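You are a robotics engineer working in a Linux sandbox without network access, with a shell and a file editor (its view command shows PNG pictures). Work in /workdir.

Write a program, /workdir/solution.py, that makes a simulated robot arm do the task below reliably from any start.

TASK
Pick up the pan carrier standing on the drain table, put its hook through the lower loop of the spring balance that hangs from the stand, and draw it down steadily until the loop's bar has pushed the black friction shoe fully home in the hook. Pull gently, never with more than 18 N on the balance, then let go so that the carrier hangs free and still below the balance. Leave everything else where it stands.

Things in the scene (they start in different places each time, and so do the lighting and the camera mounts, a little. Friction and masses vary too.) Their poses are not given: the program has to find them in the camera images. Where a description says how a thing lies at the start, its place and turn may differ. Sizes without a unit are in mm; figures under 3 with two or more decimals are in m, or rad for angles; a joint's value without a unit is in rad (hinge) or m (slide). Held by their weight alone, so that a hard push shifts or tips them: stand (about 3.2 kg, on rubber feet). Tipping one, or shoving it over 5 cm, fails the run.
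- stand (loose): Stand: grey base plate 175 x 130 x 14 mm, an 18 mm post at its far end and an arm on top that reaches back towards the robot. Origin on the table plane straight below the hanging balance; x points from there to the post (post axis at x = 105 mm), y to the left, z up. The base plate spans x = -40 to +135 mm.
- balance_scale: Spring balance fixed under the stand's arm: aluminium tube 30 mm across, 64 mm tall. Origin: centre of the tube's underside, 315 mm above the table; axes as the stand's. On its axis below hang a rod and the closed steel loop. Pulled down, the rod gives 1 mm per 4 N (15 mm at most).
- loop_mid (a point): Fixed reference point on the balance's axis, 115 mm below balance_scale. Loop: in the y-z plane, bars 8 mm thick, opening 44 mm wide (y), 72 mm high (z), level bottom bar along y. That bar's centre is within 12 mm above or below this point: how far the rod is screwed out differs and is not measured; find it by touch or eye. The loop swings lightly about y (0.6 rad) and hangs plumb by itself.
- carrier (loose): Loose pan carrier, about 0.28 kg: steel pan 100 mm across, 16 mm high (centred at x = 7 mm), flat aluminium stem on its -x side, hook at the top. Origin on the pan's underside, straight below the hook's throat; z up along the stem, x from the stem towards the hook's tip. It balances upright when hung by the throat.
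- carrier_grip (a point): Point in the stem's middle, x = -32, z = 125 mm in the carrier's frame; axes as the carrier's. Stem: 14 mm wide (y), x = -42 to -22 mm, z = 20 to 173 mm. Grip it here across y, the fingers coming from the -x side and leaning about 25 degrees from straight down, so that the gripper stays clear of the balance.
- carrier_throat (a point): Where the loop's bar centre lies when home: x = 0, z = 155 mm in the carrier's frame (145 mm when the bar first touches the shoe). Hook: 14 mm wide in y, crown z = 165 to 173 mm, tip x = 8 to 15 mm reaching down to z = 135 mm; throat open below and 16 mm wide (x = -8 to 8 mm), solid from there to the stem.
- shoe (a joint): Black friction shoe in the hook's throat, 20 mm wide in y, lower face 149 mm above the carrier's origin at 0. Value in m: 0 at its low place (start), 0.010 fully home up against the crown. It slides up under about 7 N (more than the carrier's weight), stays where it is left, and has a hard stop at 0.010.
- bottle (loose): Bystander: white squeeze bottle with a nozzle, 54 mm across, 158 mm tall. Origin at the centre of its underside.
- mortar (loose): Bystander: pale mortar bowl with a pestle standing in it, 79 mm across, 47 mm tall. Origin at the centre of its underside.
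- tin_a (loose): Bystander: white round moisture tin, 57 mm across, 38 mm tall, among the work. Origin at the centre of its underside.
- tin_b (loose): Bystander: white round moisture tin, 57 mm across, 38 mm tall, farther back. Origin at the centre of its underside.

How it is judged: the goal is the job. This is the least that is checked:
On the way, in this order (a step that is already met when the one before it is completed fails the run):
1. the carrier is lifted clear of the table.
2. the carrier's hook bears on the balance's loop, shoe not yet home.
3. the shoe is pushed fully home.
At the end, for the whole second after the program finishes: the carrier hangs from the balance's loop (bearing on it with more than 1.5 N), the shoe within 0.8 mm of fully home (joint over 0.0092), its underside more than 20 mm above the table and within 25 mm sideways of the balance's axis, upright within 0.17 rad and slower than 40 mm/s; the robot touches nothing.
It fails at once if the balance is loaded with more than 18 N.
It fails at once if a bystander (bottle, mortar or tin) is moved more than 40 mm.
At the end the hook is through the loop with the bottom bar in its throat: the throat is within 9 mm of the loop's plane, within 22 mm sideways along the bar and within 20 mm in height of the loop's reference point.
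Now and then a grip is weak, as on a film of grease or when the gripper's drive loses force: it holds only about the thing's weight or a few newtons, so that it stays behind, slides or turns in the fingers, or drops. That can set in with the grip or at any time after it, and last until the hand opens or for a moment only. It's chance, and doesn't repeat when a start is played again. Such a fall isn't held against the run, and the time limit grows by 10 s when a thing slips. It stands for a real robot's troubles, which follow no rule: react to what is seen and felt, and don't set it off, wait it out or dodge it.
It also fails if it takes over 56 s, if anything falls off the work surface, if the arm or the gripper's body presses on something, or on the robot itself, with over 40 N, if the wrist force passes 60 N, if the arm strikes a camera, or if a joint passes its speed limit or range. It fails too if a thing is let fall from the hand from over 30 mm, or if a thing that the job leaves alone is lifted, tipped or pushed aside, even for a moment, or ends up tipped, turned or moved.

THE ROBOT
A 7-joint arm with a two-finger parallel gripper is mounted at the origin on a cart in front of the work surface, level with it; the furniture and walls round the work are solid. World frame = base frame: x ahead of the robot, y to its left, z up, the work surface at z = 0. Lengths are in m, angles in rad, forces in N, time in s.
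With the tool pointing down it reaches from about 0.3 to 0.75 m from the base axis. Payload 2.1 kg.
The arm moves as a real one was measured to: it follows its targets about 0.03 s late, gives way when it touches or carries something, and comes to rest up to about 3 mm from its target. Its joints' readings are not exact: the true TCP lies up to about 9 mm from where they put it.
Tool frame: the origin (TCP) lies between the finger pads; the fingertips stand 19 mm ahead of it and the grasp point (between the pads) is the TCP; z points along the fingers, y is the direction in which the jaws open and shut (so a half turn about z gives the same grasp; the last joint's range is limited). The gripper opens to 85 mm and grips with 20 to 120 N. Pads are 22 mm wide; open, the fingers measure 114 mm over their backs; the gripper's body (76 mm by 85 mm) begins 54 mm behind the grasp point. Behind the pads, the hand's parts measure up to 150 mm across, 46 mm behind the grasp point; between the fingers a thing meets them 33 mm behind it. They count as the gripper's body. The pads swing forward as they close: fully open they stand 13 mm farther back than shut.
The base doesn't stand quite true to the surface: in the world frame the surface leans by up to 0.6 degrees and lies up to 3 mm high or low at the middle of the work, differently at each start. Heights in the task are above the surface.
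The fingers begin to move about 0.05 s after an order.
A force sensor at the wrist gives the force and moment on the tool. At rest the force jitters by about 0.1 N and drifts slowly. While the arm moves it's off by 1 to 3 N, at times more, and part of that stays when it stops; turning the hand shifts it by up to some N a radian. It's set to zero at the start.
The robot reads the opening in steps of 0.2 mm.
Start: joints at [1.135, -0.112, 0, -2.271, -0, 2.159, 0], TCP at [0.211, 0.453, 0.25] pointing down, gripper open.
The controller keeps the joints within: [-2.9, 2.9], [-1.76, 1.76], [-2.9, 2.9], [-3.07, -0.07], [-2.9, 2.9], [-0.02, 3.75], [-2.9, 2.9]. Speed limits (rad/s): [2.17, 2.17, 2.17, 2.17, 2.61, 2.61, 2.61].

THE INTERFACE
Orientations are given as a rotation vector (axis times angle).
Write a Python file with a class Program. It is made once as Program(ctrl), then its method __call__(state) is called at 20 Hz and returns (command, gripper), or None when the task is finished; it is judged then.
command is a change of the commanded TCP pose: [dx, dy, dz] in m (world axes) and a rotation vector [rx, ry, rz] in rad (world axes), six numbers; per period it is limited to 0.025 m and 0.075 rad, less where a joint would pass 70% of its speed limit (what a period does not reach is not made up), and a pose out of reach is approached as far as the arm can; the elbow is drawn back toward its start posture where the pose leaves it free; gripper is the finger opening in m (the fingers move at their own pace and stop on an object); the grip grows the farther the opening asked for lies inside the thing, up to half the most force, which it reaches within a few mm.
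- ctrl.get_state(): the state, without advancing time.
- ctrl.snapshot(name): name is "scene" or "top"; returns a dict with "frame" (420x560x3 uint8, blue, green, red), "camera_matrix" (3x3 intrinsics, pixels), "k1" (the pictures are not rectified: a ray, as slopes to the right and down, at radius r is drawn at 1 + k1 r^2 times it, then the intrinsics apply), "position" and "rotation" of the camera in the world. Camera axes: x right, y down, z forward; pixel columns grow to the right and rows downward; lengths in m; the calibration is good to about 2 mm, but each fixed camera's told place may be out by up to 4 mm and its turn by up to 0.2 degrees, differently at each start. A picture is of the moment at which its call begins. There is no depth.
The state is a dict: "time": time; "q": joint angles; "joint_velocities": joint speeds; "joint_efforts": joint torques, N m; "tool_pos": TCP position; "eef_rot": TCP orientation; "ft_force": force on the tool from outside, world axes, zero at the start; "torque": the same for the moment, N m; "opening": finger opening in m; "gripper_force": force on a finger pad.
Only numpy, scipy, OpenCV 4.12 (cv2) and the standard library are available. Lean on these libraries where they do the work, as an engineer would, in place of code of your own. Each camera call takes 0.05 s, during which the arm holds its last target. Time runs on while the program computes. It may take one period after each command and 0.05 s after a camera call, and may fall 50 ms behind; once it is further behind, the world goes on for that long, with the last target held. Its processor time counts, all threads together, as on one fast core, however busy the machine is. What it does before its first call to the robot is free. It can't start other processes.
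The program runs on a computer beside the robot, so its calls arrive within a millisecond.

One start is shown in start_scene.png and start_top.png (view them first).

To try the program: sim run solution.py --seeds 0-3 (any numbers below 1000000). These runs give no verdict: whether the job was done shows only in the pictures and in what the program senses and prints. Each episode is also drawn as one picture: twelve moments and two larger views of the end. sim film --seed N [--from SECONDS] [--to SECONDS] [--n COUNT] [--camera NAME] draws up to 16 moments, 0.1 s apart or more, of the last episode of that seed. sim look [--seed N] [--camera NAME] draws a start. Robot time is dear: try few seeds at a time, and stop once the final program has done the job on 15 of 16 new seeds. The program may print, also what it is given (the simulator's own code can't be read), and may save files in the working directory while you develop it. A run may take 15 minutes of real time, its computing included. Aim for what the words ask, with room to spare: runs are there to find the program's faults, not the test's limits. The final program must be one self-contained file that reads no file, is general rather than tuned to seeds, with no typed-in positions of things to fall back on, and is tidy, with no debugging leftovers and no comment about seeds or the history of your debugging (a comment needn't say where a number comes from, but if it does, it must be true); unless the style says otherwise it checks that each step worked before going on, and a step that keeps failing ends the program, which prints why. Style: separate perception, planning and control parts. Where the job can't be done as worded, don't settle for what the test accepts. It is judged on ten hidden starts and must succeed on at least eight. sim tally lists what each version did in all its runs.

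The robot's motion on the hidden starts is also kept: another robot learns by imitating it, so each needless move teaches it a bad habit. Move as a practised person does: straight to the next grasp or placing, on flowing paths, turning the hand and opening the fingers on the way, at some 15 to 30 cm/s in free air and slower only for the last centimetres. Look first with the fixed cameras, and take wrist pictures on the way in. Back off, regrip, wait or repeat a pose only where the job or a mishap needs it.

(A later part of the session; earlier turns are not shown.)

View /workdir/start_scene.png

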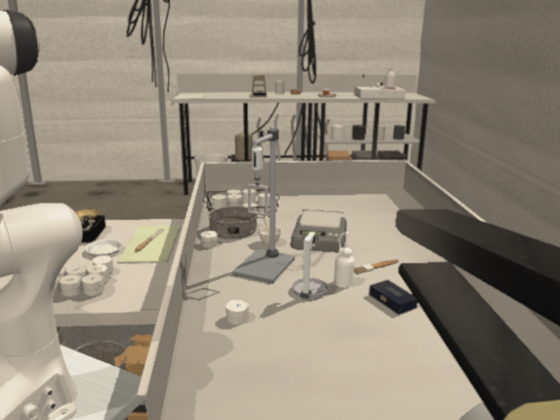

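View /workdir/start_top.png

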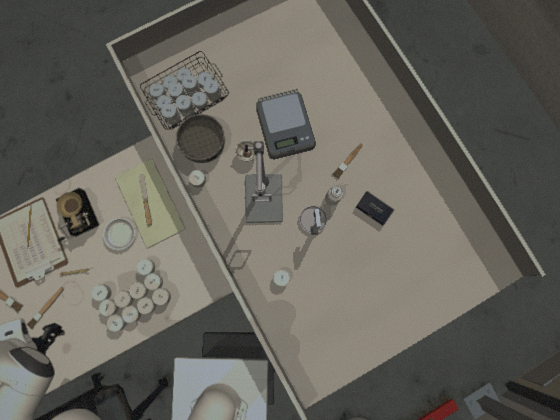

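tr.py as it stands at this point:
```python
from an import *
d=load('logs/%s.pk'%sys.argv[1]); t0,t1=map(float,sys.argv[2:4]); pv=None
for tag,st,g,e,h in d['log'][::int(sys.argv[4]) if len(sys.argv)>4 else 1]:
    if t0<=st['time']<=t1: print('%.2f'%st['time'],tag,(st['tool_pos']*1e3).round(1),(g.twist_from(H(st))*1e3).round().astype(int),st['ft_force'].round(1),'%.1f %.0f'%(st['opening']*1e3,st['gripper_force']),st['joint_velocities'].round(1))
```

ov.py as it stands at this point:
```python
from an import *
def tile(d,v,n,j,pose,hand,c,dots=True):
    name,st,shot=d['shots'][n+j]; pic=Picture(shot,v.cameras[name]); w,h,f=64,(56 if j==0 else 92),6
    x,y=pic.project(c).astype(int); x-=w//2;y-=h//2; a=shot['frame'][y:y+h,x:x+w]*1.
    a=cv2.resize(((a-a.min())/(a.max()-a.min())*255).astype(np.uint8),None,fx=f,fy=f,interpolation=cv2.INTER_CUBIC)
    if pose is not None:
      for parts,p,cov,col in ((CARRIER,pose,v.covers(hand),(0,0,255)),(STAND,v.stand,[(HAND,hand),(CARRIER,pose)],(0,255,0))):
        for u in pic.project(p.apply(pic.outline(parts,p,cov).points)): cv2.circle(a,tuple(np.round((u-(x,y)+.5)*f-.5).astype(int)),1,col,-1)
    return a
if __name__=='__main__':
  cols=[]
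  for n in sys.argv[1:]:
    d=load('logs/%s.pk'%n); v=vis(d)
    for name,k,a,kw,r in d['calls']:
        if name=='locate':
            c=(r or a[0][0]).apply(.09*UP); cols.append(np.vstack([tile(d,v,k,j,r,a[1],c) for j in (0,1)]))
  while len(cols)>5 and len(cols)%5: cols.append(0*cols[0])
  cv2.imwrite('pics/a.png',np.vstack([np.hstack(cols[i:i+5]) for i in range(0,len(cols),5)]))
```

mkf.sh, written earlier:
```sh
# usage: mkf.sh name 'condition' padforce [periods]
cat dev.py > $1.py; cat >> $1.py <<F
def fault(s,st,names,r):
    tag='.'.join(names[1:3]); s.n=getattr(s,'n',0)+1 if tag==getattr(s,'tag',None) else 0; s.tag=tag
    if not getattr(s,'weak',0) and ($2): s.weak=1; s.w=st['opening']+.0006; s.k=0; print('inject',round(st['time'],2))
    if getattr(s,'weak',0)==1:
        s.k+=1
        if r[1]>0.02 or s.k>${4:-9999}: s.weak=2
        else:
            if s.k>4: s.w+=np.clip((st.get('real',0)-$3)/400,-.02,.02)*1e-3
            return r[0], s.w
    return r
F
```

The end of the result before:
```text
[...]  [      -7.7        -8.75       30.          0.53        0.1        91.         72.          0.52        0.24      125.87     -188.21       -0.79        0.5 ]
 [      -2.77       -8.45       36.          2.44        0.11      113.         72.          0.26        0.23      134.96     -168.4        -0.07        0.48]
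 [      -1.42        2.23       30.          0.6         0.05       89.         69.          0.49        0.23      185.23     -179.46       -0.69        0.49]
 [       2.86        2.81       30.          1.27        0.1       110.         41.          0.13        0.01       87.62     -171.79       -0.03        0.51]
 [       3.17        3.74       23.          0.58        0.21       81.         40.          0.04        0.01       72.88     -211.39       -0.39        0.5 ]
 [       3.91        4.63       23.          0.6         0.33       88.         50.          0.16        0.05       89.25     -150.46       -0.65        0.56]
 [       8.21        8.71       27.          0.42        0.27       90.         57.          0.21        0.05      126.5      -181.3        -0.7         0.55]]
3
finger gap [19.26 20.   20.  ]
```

```bash
cd /workdir; sh mkf.sh fa "tag=='carry.follow'" 1.0; sh mkf.sh fb "tag=='carry.follow' and s.n>20" 2.5;  sh mkf.sh fc "tag=='hook_on.draw_down' and st['ft_force'][2]>1" 2
for a in "dev.py --seeds 14" "fa.py --seeds 9" "fb.py --seeds 4" "fc.py --seeds 5"; do sim run $a | grep -v '1 run'; done; python3 an.py 4; sim tally | tail -5
```

```text
seed 14: ran (14.99 s, 0.54 s of it while the program computed)
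  peaks (forces smoothed over 0.04 s; joint_speed as a share of its limit): {'wrist_N': 9.5, 'joint_speed': 0.51}
  printed:
    The carrier hangs from the balance with its shoe home.
    log 334906
seed 14 drawn, picture: /workdir/pics/film_33_14.png
seed 9: ran (33.32 s, 2.02 s of it while the program computed)
  peaks (forces smoothed over 0.04 s; joint_speed as a share of its limit): {'wrist_N': 10.22, 'joint_speed': 0.58}
  printed:
    inject 4.92
    6.2 s: the carrier's weight is gone from the hand
    14.9 s: the fingers have no firm hold on the stem
    20.1 s: the carrier slipped as it was lifted
    The carrier hangs from the balance with its shoe home.
    log 660148
seed 9 drawn, picture: /workdir/pics/film_34_9.png
seed 4: ran (22.3 s, 1.1 s of it while the program computed)
  peaks (forces smoothed over 0.04 s; joint_speed as a share of its limit): {'wrist_N': 8.98, 'joint_speed': 0.55}
  printed:
    inject 6.03
    7.0 s: the carrier slipped on the way
    9.9 s: the hand ran into something
    The carrier hangs from the balance with its shoe home.
    log 505518
seed 4 drawn, picture: /workdir/pics/film_35_4.png
seed 5: ran (24.77 s, 1.18 s of it while the program computed)
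  peaks (forces smoothed over 0.04 s; joint_speed as a share of its limit): {'wrist_N': 11.27, 'joint_speed': 0.46}
  printed:
    inject 9.53
    10.9 s: the fingers slid down the stem
    The carrier hangs from the balance with its shoe home.
    log 042247
seed 5 drawn, picture: /workdir/pics/film_36_5.png
334906 T13.6 spd 0.50 j5@4.1 q4 -2.79 wt -2.1 | d[1.5 7.5 2.7] p-0.066 s0.40,0.27 | d[-0.8 -0.2 -4.3] p-0.001 s0.30,0.28 | touch 145.4 plateau 7.9 end 13.4 max 12.7 | v [16 15 21]
660148 T31.9 spd 0.58 j5@20.9 q4 -2.78 wt -0.2 | d[ -9.1 -10.4  -4.4] p0.427 s0.30,0.36 | d[-21.7 172.4  -3.4] p0.391 s0.28,0.26 | d[ -83.3 -143.4   -1.1] p0.002 s0.52,0.51 | d[  2.6   4.2 -13.9] p0.248 s0.42,0.47 | d[ 1.1 -0.8 -0.1] p0.005 s0.55,0.54 | d[-7.4  2.  -0.8] p0.003 s0.40,0.40 | d[ 7.8  0.2 -1.2] p0.067 s0.48,0.46 | touch 147.7 plateau 8.0 end 13.1 max 12.6 | v [6 6 4]
505518 T20.9 spd 0.55 j5@9.2 q4 -2.76 wt -1.7 | d[  1.3   4.9 -12.7] p0.214 s0.45,0.34 | d[-1.9 -1.3  7.5] p0.267 s0.51,0.35 | d[ 2.   2.5 -9.5] p0.005 s0.60,0.51 | d[-0.2  0.4 -0.9] p0.006 s0.58,0.52 | d[-1.7  4.9  1.5] p0.002 s0.51,0.42 | d[ 2.  -2.  -3.8] p0.004 s0.37,0.34 | touch 145.5 plateau 7.9 end 13.6 max 12.7 | v [7 3 4]
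042247 T23.4 spd 0.45 j2@3.8 q4 -2.78 wt -2.2 | d[-0.8  1.7 -0.4] p0.006 s0.38,0.43 | d[ 3.9  0.7 10.9] p-0.179 s0.31,0.48 | d[18.6 13.  -9.3] p0.013 s0.22,0.48 | d[-10.1   6.   10.8] p0.005 s0.37,0.42 | d[-3.6 -2.3 -1. ] p0.000 s0.36,0.44 | touch 148.2 plateau 7.8 end 9.1 max 14.6 | v [11  6 13]
version 10, dev.py: 1 runs, on seeds 14; peak wrist force 10 N, highest fall 0 mm, largest shift of a thing to be left alone 1 mm
version 11, fa.py: 1 runs, on seeds 9; peak wrist force 10 N, highest fall 37 mm, largest shift of a thing to be left alone 0 mm
version 12, fb.py: 1 runs, on seeds 4; peak wrist force 9 N, highest fall 0 mm, largest shift of a thing to be left alone 0 mm
version 13, fc.py: 1 runs, on seeds 5; peak wrist force 11 N, highest fall 0 mm, largest shift of a thing to be left alone 0 mm
The program as it stands hasn't run.
```

```bash
cd /workdir; sim film --seed 9 --from 5 --to 12 --n 16 --camera scene; python3 tr.py 660148 4.8 11 2 | sed 's/  */ /g' | cut -d']' -f1-3,4 | cut -c1-100; echo; python3 tr.py 505518 8.6 11.5 2| sed 's/  */ /g' | cut -c1-100; echo;  python3 tr.py 042247 9.4 20 4| sed 's/  */ /g' | cut -c1-100; python3 ov.py 660148 042247; ls -t pics | head -3
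```

View /workdir/pics/a.png

```text
picture: /workdir/pics/part_1_9.png
4.83 pick_up.close [ 639. -230.3 129.2] [-1 0 0 0 2 -1] [-0.1 -0.3 -0.3] 20.2 0 [-0.2 -0. 0.2 -0. -0
4.92 carry.follow [ 639.1 -230.4 129. ] [-1 0 1 1 2 1] [-0.5 -0.5 -0.3] 13.3 64 [-0.2 -0. 0.2 -0. -0
5.03 carry.follow [ 638.4 -230.4 129.2] [ 0 0 6 0 0 -1] [ 0.1 -0.6 -2.7] 13.9 60 [-0.2 -0.1 0.2 -0. 
5.12 carry.follow [ 637.6 -230.6 132.8] [ 1 0 13 1 -4 -1] [-0.6 -0.5 -5.7] 13.9 60 [-0.1 -0.2 0.1 -0
5.22 carry.follow [ 638.5 -230.9 146.1] [-1 1 16 4 0 1] [ 0.2 -0.6 -5.5] 13.9 60 [-0.1 -0.4 0. -0.1 
5.38 carry.follow [ 638.6 -229.3 172.6] [-3 0 9 -1 8 -1] [ 0.1 -0.2 -3. ] 13.9 60 [-0. -0.3 0. -0.1 
5.47 carry.follow [ 635.4 -229.3 183.9] [-5 3 15 1 0 -3] [-0.1 -1.1 -5.5] 13.9 60 [-0. -0.4 0. -0.1 
5.58 carry.follow [ 631.1 -227.1 201.7] [-10 5 11 2 1 -4] [ 1.3 -1.3 -3.2] 13.9 60 [-0. -0.6 0. -0.3
5.67 carry.follow [ 620.3 -220.9 218.2] [-15 6 7 -4 2 -8] [ 1. -1.9 -2.4] 13.9 60 [-0. -0.7 0. -0.6 
5.78 carry.follow [ 602.2 -212.7 228.3] [-15 9 6 -7 -3 -6] [ 0.7 -1.6 -3.3] 13.9 60 [-0. -0.8 0.1 -0
5.88 carry.follow [ 582.1 -201.6 236.6] [-15 10 4 -3 -2 2] [ 0.2 -0.4 -3.1] 13.9 60 [ 0. -0.8 0.1 -0
5.97 carry.follow [ 562.4 -186.9 242.8] [-14 10 1 -2 -1 10] [-0. -0. -2.1] 13.9 60 [-0. -0.7 0.2 -0.
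6.08 carry.follow [ 544.1 -172.2 245.2] [-11 10 -2 -2 0 15] [ 0.1 -0.7 -0.5] 13.9 60 [-0. -0.6 0.2 -
6.17 carry.follow [ 528.9 -157.7 245.2] [-8 11 -4 -2 0 17] [-0.6 -0.9 0.1] 13.9 60 [ 0. -0.5 0.2 -0.
6.28 recover.halt [ 518.3 -144.5 242.2] [ 3 -3 -1 -1 -1 0] [-2.1 2. -1. ] 13.9 60 [-0. -0.2 0.1 -0.3
6.38 recover.halt [ 517.9 -144.3 241.5] [ 4 -3 0 4 2 1] [-0.5 -0.2 -0.5] 13.9 60 [-0. 0.1 0. 0.1 0. 
6.76 recover.put_back [ 519.7 -147. 241.5] [ 2 -1 0 2 -9 0] [-0.2 -0.2 -0.3] 13.9 60 [ 0. 0. 0. 0. 0
6.86 recover.put_back [ 521.3 -147.5 241.7] [ 7 -4 -3 4 -23 -2] [-0.9 0.5 0.2] 13.9 60 [ 0. 0.1 -0. 
6.96 recover.put_back [ 528.8 -152.2 240.5] [ 11 -5 -4 7 -30 -1] [-1.3 -0.2 1. ] 13.9 60 [ 0.2 0.4 -
7.06 recover.put_back [ 541.1 -159. 235.5] [ 11 -4 -3 9 -34 -1] [-0.5 -0.5 0.1] 13.9 60 [ 0.1 0.5 -0
7.16 recover.put_back [ 555.3 -165.3 230.5] [ 11 -5 -1 11 -39 -2] [-0. -0.8 -0.7] 13.9 60 [ 0. 0.5 -
7.26 recover.put_back [ 570. -172.1 228. ] [ 11 -6 -3 14 -39 0] [-0.9 -0.4 -0.3] 13.9 60 [-0.1 0.5 -
7.36 recover.put_back [ 584.6 -179.2 224.8] [ 12 -7 -3 12 -39 -2] [-0.7 -0.8 0.2] 13.9 60 [-0.2 0.5 
7.46 recover.put_back [ 600.2 -188.3 220.5] [ 13 -6 -3 11 -40 -3] [-1.1 -0.3 0.2] 13.9 60 [-0.3 0.6 
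7.56 recover.put_back [ 616.9 -196.9 215.7] [ 11 -5 -4 9 -35 -4] [-1.2 -0.6 -0.2] 13.9 60 [-0.3 0.6 
7.66 recover.put_back [ 631.7 -204. 209.8] [ 7 -4 -7 6 -23 -3] [-0.5 -1.1 0.6] 13.9 60 [-0.3 0.5 0.2
7.76 recover.put_back [ 641.6 -208.9 200.3] [ 5 -2 -11 4 -17 -3] [-0.2 -0.4 0.5] 13.9 60 [-0.2 0.4 0
7.86 recover.put_back [ 647.7 -211.8 185.8] [ 3 -2 -14 2 -10 -2] [ 0.2 -0.2 -0.3] 13.9 60 [-0.2 0.5 
7.96 recover.put_back [ 651.4 -213.8 166.1] [ 1 -1 -10 1 -5 -2] [ 0.1 -0.2 -0.5] 13.9 60 [-0.2 0.5 0
8.06 recover.put_back [ 653.2 -215. 149.7] [ 0 0 -5 0 -3 -2] [ 0.3 -0.4 -1.4] 13.9 60 [-0.2 0.3 0.1 
8.16 recover.put_back [ 654.3 -215.3 141.7] [-1 0 -5 0 1 -1] [-0.2 -0.4 -0.3] 13.9 60 [-0.1 0.1 0.1 
8.26 recover.put_back [ 654.3 -215. 136.7] [-1 0 -5 1 2 0] [ 0. -0.6 0.3] 13.9 60 [-0.1 0.1 0.1 0. 0
8.36 recover.put_back [ 654. -214.9 131.7] [ 0 0 -2 0 2 0] [-0.7 -0.4 -0.7] 13.9 60 [-0.1 0.1 0.1 0.
8.46 recover.put_back [ 654.2 -215.2 129.5] [ 0 0 -3 -1 2 -1] [-0.4 -0.5 -0.4] 13.9 60 [-0.1 0. 0.1 
8.56 recover.put_back [ 654.2 -215.1 127.8] [ 0 0 -4 -1 4 -1] [-0.5 -0.5 0.2] 13.9 60 [-0.1 0. 0.1 0
8.66 recover.put_back [ 653.8 -215.1 124.4] [ 0 0 -4 -1 2 -1] [-0.4 -0.2 -0.3] 13.9 60 [-0.1 0.1 0.1
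8.76 recover.put_back [ 653.8 -214.9 121. ] [ 0 0 -3 -1 1 -1] [-0.5 -0.1 -0.1] 13.9 60 [-0.1 0.1 0.1
8.86 recover.put_back [ 654. -215.1 118.2] [ 0 0 -4 0 1 -1] [ 0.1 -0.5 -0.2] 13.9 60 [-0.1 0.1 0.1 0
8.96 recover.put_back [ 653.9 -215.2 115.3] [ 0 0 -4 0 1 0] [-0.5 -0.3 -0.4] 13.9 60 [-0.1 0.1 0.1 0
9.06 recover.open [ 653.7 -215.2 112.2] [ 0 0 -2 0 0 0] [-0.6 -0.6 -0.5] 13.9 60 [-0.1 0.1 0.1 0. 0.
9.16 recover.open [ 653.9 -215.2 110.3] [0 0 0 0 0 0] [-0.4 -0.3 -0.5] 19.8 0 [-0.1 0. 0.1 0. 0. 0. 
9.26 recover.open [ 654.4 -215.6 110.8] [-1 0 -1 0 1 1] [-0.4 -0.6 0.2] 34.6 0 [-0.1 0. 0.1 0. 0. 0.
9.52 recover.follow [ 654.6 -215.7 110.9] [-2 0 2 0 0 0] [-0.5 -0.3 -0.1] 56.0 0 [-0. 0. 0. 0. 0. 0.
9.62 recover.follow [ 653.8 -216.6 111.8] [-7 -1 5 1 0 2] [ 0.2 -0. -0.6] 56.0 0 [-0.1 -0.1 0.1 -0.1
9.72 recover.follow [ 647.5 -219.3 116.2] [-11 -1 8 4 0 3] [ 0.6 -0.3 -1.3] 56.0 0 [-0.1 -0.3 0. -0.
9.82 recover.follow [ 635.8 -223.1 125.5] [-12 -1 8 7 0 4] [ 0.3 -0.9 -0.5] 56.0 0 [-0.2 -0.5 0. -0.
9.92 recover.follow [ 621.1 -226.5 137.4] [-12 -1 7 4 2 3] [ 0.1 -0.6 0.2] 56.0 0 [-0.2 -0.5 -0. -0.
10.02 recover.follow [ 605.9 -229.8 148.2] [-9 -2 5 3 2 2] [-0.5 -0.5 -0.5] 56.0 0 [-0.2 -0.5 -0. -0
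10.12 recover.follow [ 593.3 -232.4 156.8] [-7 -2 4 1 2 1] [-1. -0.7 0. ] 56.0 0 [-0.1 -0.4 -0. -0.3
10.22 recover.follow [ 583.9 -234.4 163.2] [-5 -2 4 1 1 0] [-0.8 0. -0.2] 56.0 0 [-0.1 -0.3 -0. -0.2
10.32 recover.follow [ 576.7 -236.2 168.3] [-4 -2 3 0 0 0] [-0.2 -0.4 0.1] 56.0 0 [-0.1 -0.2 -0. -0.
10.42 recover.follow [ 571.4 -237.7 172.3] [-2 -1 2 0 0 -1] [-0.2 -0.6 -0.4] 56.0 0 [-0.1 -0.1 -0. -
10.52 recover.follow [ 568.2 -238.6 174.5] [ 0 0 0 -1 0 -1] [-0.7 -0.6 -0.2] 56.0 0 [-0. -0.1 -0. -0

8.68 recover.put_back [ 540.3 -296.4 236.6] [ 2 -8 -3 -8 -17 -11] [ 0.7 -0. -3.3] 13.9 60 [-0.1 0.4 
8.78 recover.put_back [ 543. -306.8 231.3] [ 0 -6 -4 -7 -14 -15] [ 0.9 0.3 -3. ] 13.9 60 [-0.2 0.3 0
8.88 recover.put_back [ 543.4 -313.4 224.9] [ -1 -4 -5 -6 -10 -15] [ 0.5 0.3 -3.2] 13.9 60 [-0.3 0.2
8.97 recover.put_back [ 542.6 -317.2 217.7] [ 0 -4 -6 -5 -8 -14] [ 0.7 0.9 -3.5] 13.9 60 [-0.3 0.2 0
9.07 recover.put_back [ 542. -320.3 209.9] [ 0 -3 -7 -4 -6 -12] [ 0.2 0.7 -2.5] 13.9 60 [-0.4 0.3 0.
9.18 recover.put_back [ 541.3 -323. 200.3] [ 0 -2 -7 -3 -5 -10] [-0.3 0.9 -2.7] 13.9 60 [-0.4 0.3 0.
9.28 recover.put_back [ 540.6 -325.1 189.9] [ 0 -1 -6 -2 -4 -8] [ 0.5 0.2 -3.7] 13.9 60 [-0.3 0.3 0.
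9.38 recover.put_back [ 540.3 -326.4 180.6] [ 0 -1 -6 -2 -2 -6] [ 0.2 0.8 -3.4] 13.9 60 [-0.1 0.2 0.
9.47 recover.put_back [ 540.2 -326.9 172.3] [-1 -1 -7 -1 0 -5] [ 0.8 1. -2.7] 13.9 60 [-0. 0.2 -0. 0
9.57 recover.put_back [ 539.2 -327.9 163.2] [ 0 0 -8 0 0 -2] [ 0.2 0.4 -2.4] 13.9 60 [ 0.2 0.2 -0.3 
9.68 recover.put_back [ 538.8 -328.6 152.7] [ 0 0 -7 1 -1 0] [-3.5 2.2 4.5] 13.9 60 [ 0.4 0.2 -0.5 0
9.78 recover.put_back [ 540.4 -329.2 146.7] [-1 1 -8 4 5 0] [-0.2 0.7 0.9] 13.9 60 [ 0.4 0.2 -0.5 0.
9.88 recover.put_back [ 539.9 -328.3 138.5] [-1 0 -3 2 2 0] [-0.6 0.6 -1.6] 13.9 60 [ 0.3 0.2 -0.3 0
9.97 recover.halt [ 540.6 -328.4 135.9] [-1 0 0 3 1 -2] [ 1.3 0.3 -2.7] 13.9 60 [ 0.2 0. -0.2 0. 0. 
10.07 recover.halt [ 540.6 -328.8 136.4] [-1 1 -1 5 2 -1] [ 0.2 0.7 -2.7] 13.9 60 [ 0.2 0. -0.2 -0. 
10.35 recover.open [ 540.4 -328.7 136.5] [0 0 0 0 0 0] [ 0.3 1. -2.7] 13.9 2 [ 0.1 0. -0.1 -0. -0. -
10.45 recover.open [ 541. -329.6 137.6] [ 0 1 -1 1 3 1] [-0.1 0.6 -0.2] 27.4 0 [ 0.2 0. -0.2 -0. -0.
10.55 pick_up.follow [ 541.3 -329.5 138.2] [0 0 0 1 2 0] [0. 0.7 0. ] 42.2 0 [ 0.2 0. -0.2 -0. -0. -
10.84 pick_up.follow [ 540.9 -329.4 138. ] [ 0 0 0 6 13 0] [ 0. 0.7 -0.5] 56.0 0 [ 0. -0. -0. -0. -0
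10.94 pick_up.follow [ 541. -329.7 137.5] [ 0 1 -1 8 21 -2] [-0. 0.5 -0.2] 56.0 0 [-0.1 0. 0.2 -0.1 
11.04 pick_up.follow [ 541.5 -327.7 136.1] [-1 0 0 7 16 -2] [0.1 1. 0. ] 56.0 0 [-0.1 -0. 0.3 -0.1 -
11.14 pick_up.follow [ 542.3 -326.5 134.9] [-2 -1 1 7 13 -1] [ 0.7 1. -0. ] 56.0 0 [-0.1 -0. 0.1 -0.
11.24 pick_up.follow [ 541.5 -327.2 134.3] [-1 1 1 7 13 0] [-0.3 0.4 -0.2] 56.0 0 [-0. -0.1 0. -0.2 
11.34 pick_up.follow [ 540.6 -327.1 134.6] [ 0 1 0 8 15 1] [-0.3 0.6 -0.1] 56.0 0 [ 0. -0.1 -0. -0.2
11.44 pick_up.follow [ 540.6 -326. 134.2] [ 0 1 -1 7 18 -1] [0.1 1. 0. ] 56.0 0 [ 0.2 -0. -0.3 -0.2 

9.47 hook_on.draw_down [ 645.2 -149.7 192.2] [-1 0 -4 1 3 0] [ 0. -0.3 0.8] 13.3 58 [-0. 0. 0. 0. -0
9.68 hook_on.draw_down [ 645.5 -149.8 190.9] [-1 0 -6 1 5 0] [ 0.2 -0.5 3.3] 13.9 60 [-0. 0. 0. -0. 
9.88 hook_on.draw_down [ 645.3 -149.9 188.8] [-1 0 -7 0 4 0] [ 0. -0.6 4.4] 13.9 60 [-0. 0. 0. -0. -
10.07 hook_on.draw_down [ 644.7 -149.8 185.3] [ 0 0 -7 0 2 0] [ 0.3 -1. 3.9] 13.9 60 [-0. 0. 0. -0. 
10.28 hook_on.draw_down [ 644.8 -149.8 182.3] [ 0 0 -7 0 2 0] [ 0.5 -1. 4. ] 13.9 60 [-0. 0. 0. -0. 
10.47 hook_on.draw_down [ 644.7 -149.7 179.5] [ 0 0 -7 0 1 0] [ 0.6 -0.8 4.7] 13.9 60 [-0. 0. 0. -0.
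10.68 hook_on.draw_down [ 644.6 -149.6 176.2] [ 0 0 -7 0 1 0] [ 0.5 -0.9 4.7] 13.9 60 [-0. 0. 0. -0.
10.88 recover.halt [ 644.5 -149.6 173. ] [ 0 0 -6 0 0 0] [ 0.5 -1. 5.1] 13.9 60 [-0. 0. 0. -0. 0. 0.
11.07 recover.ease_off [ 644.2 -149.2 171.6] [0 0 1 0 0 0] [ 0.5 -0.4 3.6] 13.9 60 [-0. 0. 0. -0. -0
11.44 recover.ease_off [ 644.1 -149.2 171.8] [ 0 0 3 1 0 -1] [ 0.6 -0.4 1.3] 13.9 60 [-0. -0. 0. -0.
11.64 recover.ease_off [ 644.1 -149.2 173.3] [ 0 0 3 1 1 -2] [ 0.2 -0.3 1.2] 13.9 60 [-0. -0. 0. 0. 
11.84 recover.ease_off [ 643.9 -149.2 174.2] [ 0 0 3 0 0 -1] [ 0. -0.5 0.5] 13.9 60 [-0. -0. 0. -0. 
12.04 recover.open [ 643.8 -149.2 174.5] [ 0 0 3 0 -1 0] [-0. -0.4 0.1] 13.9 60 [-0. 0. 0. -0. -0. 0
12.24 recover.open [ 643.9 -148.8 174.5] [ 0 0 3 0 -1 -1] [ 0.1 -0.1 0.2] 34.7 0 [-0. 0. 0. 0. -0. 0
12.66 pick_up.follow [ 645.1 -148.3 175.6] [ 2 2 -1 -2 -25 0] [ 0.4 -0.8 -0.2] 56.0 0 [-0.1 0. 0.1 -
12.86 pick_up.follow [ 651.6 -142.9 176.3] [ 3 1 -1 -2 -25 1] [ 0.2 0.1 -0.2] 56.0 0 [-0.1 0.1 0.2 -
13.06 pick_up.follow [ 658.7 -139.3 175.8] [ 2 2 0 -2 -20 1] [-0. -0.2 -0.1] 56.0 0 [-0.2 0.1 0.3 -0
13.26 pick_up.follow [ 663.2 -135.7 176.2] [ 1 0 0 -1 -6 0] [-0.7 -0. 0.5] 56.0 0 [-0.2 0.1 0.2 -0. 
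13.46 pick_up.close [ 664.1 -135.7 176.4] [ 0 0 0 -1 1 1] [ 0. -0.6 -0.1] 56.0 0 [ 0. -0. 0. 0. -0. 
13.66 pick_up.close [ 664.1 -136.1 176.6] [ 0 1 0 1 1 -1] [-0. -1.5 1.1] 27.7 0 [-0. 0. 0. -0. -0. -
14.09 carry.follow [ 664.2 -136.9 176.8] [0 2 3 1 2 1] [-0.3 -2.5 0.6] 13.3 59 [-0. 0. -0. -0. -0. 0
14.29 carry.follow [ 663.3 -136.6 184.4] [-4 -1 13 -2 -2 -6] [ 0.6 -2.2 -6.6] 13.3 58 [-0. -0.3 -0.1
14.49 carry.follow [ 649. -142.5 209.8] [-16 -10 2 -3 0 -23] [ 2. 1.7 -1.5] 13.3 59 [-0.2 -0.5 -0. -
14.69 carry.follow [ 607.1 -169.7 216.3] [-15 -6 6 -1 -6 -21] [ 0.3 -1.2 -3.3] 13.3 58 [-0.3 -0.6 0.
14.89 carry.follow [ 566.4 -189.3 228.9] [-16 -10 2 0 2 -24] [ 0.1 0.3 -2.8] 13.3 58 [-0. -0.5 -0.1 
15.09 carry.follow [ 526.5 -213.5 234.7] [-10 -5 3 2 -2 -15] [-0.7 0.1 -3.5] 13.3 58 [ 0. -0.4 -0.3 
15.29 carry.follow [ 501.4 -225.7 240.9] [ -7 -5 1 1 -1 -11] [-0.3 -0.3 -3.6] 13.3 58 [ 0.1 -0.3 -0.
15.49 carry.follow [ 485.6 -234.6 243.7] [-2 -1 1 0 -1 -1] [-0.9 -0.7 -3.5] 13.3 58 [ 0.1 -0.1 -0.2 
15.69 carry.follow [ 483.6 -233.7 245.8] [ 6 3 0 1 -1 12] [-0.3 -1.2 -3.6] 13.3 58 [ 0.2 0. -0.1 0. 
15.89 carry.follow [ 502.3 -219.7 245.2] [15 6 -2 2 -2 24] [-1.3 -1.1 -2.9] 13.3 58 [ 0.4 0.4 -0.1 0
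16.09 carry.follow [ 540.7 -196. 239.4] [13 9 -1 1 -2 27] [ 0.5 -0.7 -2.7] 13.3 58 [ 0.4 0.5 -0. 0.5
16.29 carry.follow [ 571.9 -172.8 234.3] [ 7 7 -1 0 0 20] [ 1.1 -0.1 -3.5] 13.3 58 [ 0.2 0.3 0. 0.3 
16.49 carry.follow [ 587.9 -155.6 229.9] [ 2 6 -2 -2 -1 10] [ 0.8 -0.1 -2.9] 13.3 58 [ 0.1 0.1 0.1 0
16.69 carry.follow [ 590.9 -144.6 226. ] [-2 1 0 -3 0 1] [ 0.1 0.6 -3. ] 13.3 58 [ 0. -0. 0. -0. 0.1
16.89 hook_on.follow [ 589.1 -144.7 225.2] [ 0 1 0 -1 0 1] [-0.3 -0.5 -3.1] 13.3 58 [ 0. -0. -0. -0.
17.34 hook_on.follow [ 590.6 -145.6 222.7] [10 -3 -5 -2 -3 -1] [-1.7 0.1 -1.8] 13.3 58 [-0. 0.3 0. 0
17.54 hook_on.follow [ 614.7 -151.6 212.5] [ 8 -1 2 2 0 -1] [ 0.2 -0.7 -4.3] 13.3 58 [-0. 0.4 0. 0.4
17.74 hook_on.follow [ 636.5 -153.2 215.9] [ 8 -1 -2 1 4 0] [ 0. -0.2 -3.4] 13.3 58 [ 0.1 0.2 -0.1 0
17.94 hook_on.follow [ 652.8 -154.6 210.8] [ 1 0 -2 -1 -1 -1] [ 1. -0.4 -3.4] 13.3 58 [-0. 0.2 -0. 0
18.14 hook_on.sink [ 654.3 -154.5 204.6] [-1 0 -2 -1 -2 1] [ 0.1 -0.3 -2.8] 13.3 58 [-0.2 0. 0.2 -0.
18.34 hook_on.draw_down [ 653.3 -154.7 199.1] [ 0 0 -2 -1 -1 0] [-0.2 -0. -2.7] 13.3 58 [-0.2 0.1 0.
18.54 hook_on.draw_down [ 653.4 -154.4 192.5] [ 0 0 -2 0 -1 0] [ 0.4 -0.2 -3.4] 13.3 58 [-0.2 0.1 0.
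18.74 hook_on.draw_down [ 653.4 -154.7 187. ] [ 0 0 -1 0 0 0] [ 0.1 -0.3 -3.3] 13.3 58 [-0.1 0.1 0.1
18.94 hook_on.draw_down [ 653.7 -154.4 184.2] [ 0 0 -1 -2 1 1] [ 0.3 -0.1 -3. ] 13.3 58 [-0.1 0. 0.1
19.14 hook_on.draw_down [ 653.3 -154.8 180.8] [ 0 0 -1 1 0 -2] [-0.1 -0.2 -3.1] 13.3 58 [-0.1 0. 0.1
19.34 hook_on.draw_down [ 653.5 -154.6 177.7] [ 0 0 -1 0 0 -1] [ 0.1 -0.1 -3. ] 13.3 59 [-0.1 0. 0.1
19.54 hook_on.draw_down [ 654.2 -154.6 176.6] [-1 0 -3 1 3 0] [0.5 0. 0. ] 13.3 59 [-0.1 0. 0.1 -0. 
19.74 hook_on.draw_down [ 654.6 -154.6 175.5] [-1 0 -5 2 5 0] [0.8 0.3 3.1] 13.3 59 [-0.1 0. 0.1 -0.
19.94 hook_on.draw_down [ 654.9 -154.7 174.5] [-2 0 -8 2 5 0] [0.8 0.4 5.8] 13.3 59 [-0.1 0. 0.1 -0.
a.png
part_1_9.png
film_36_5.png
```

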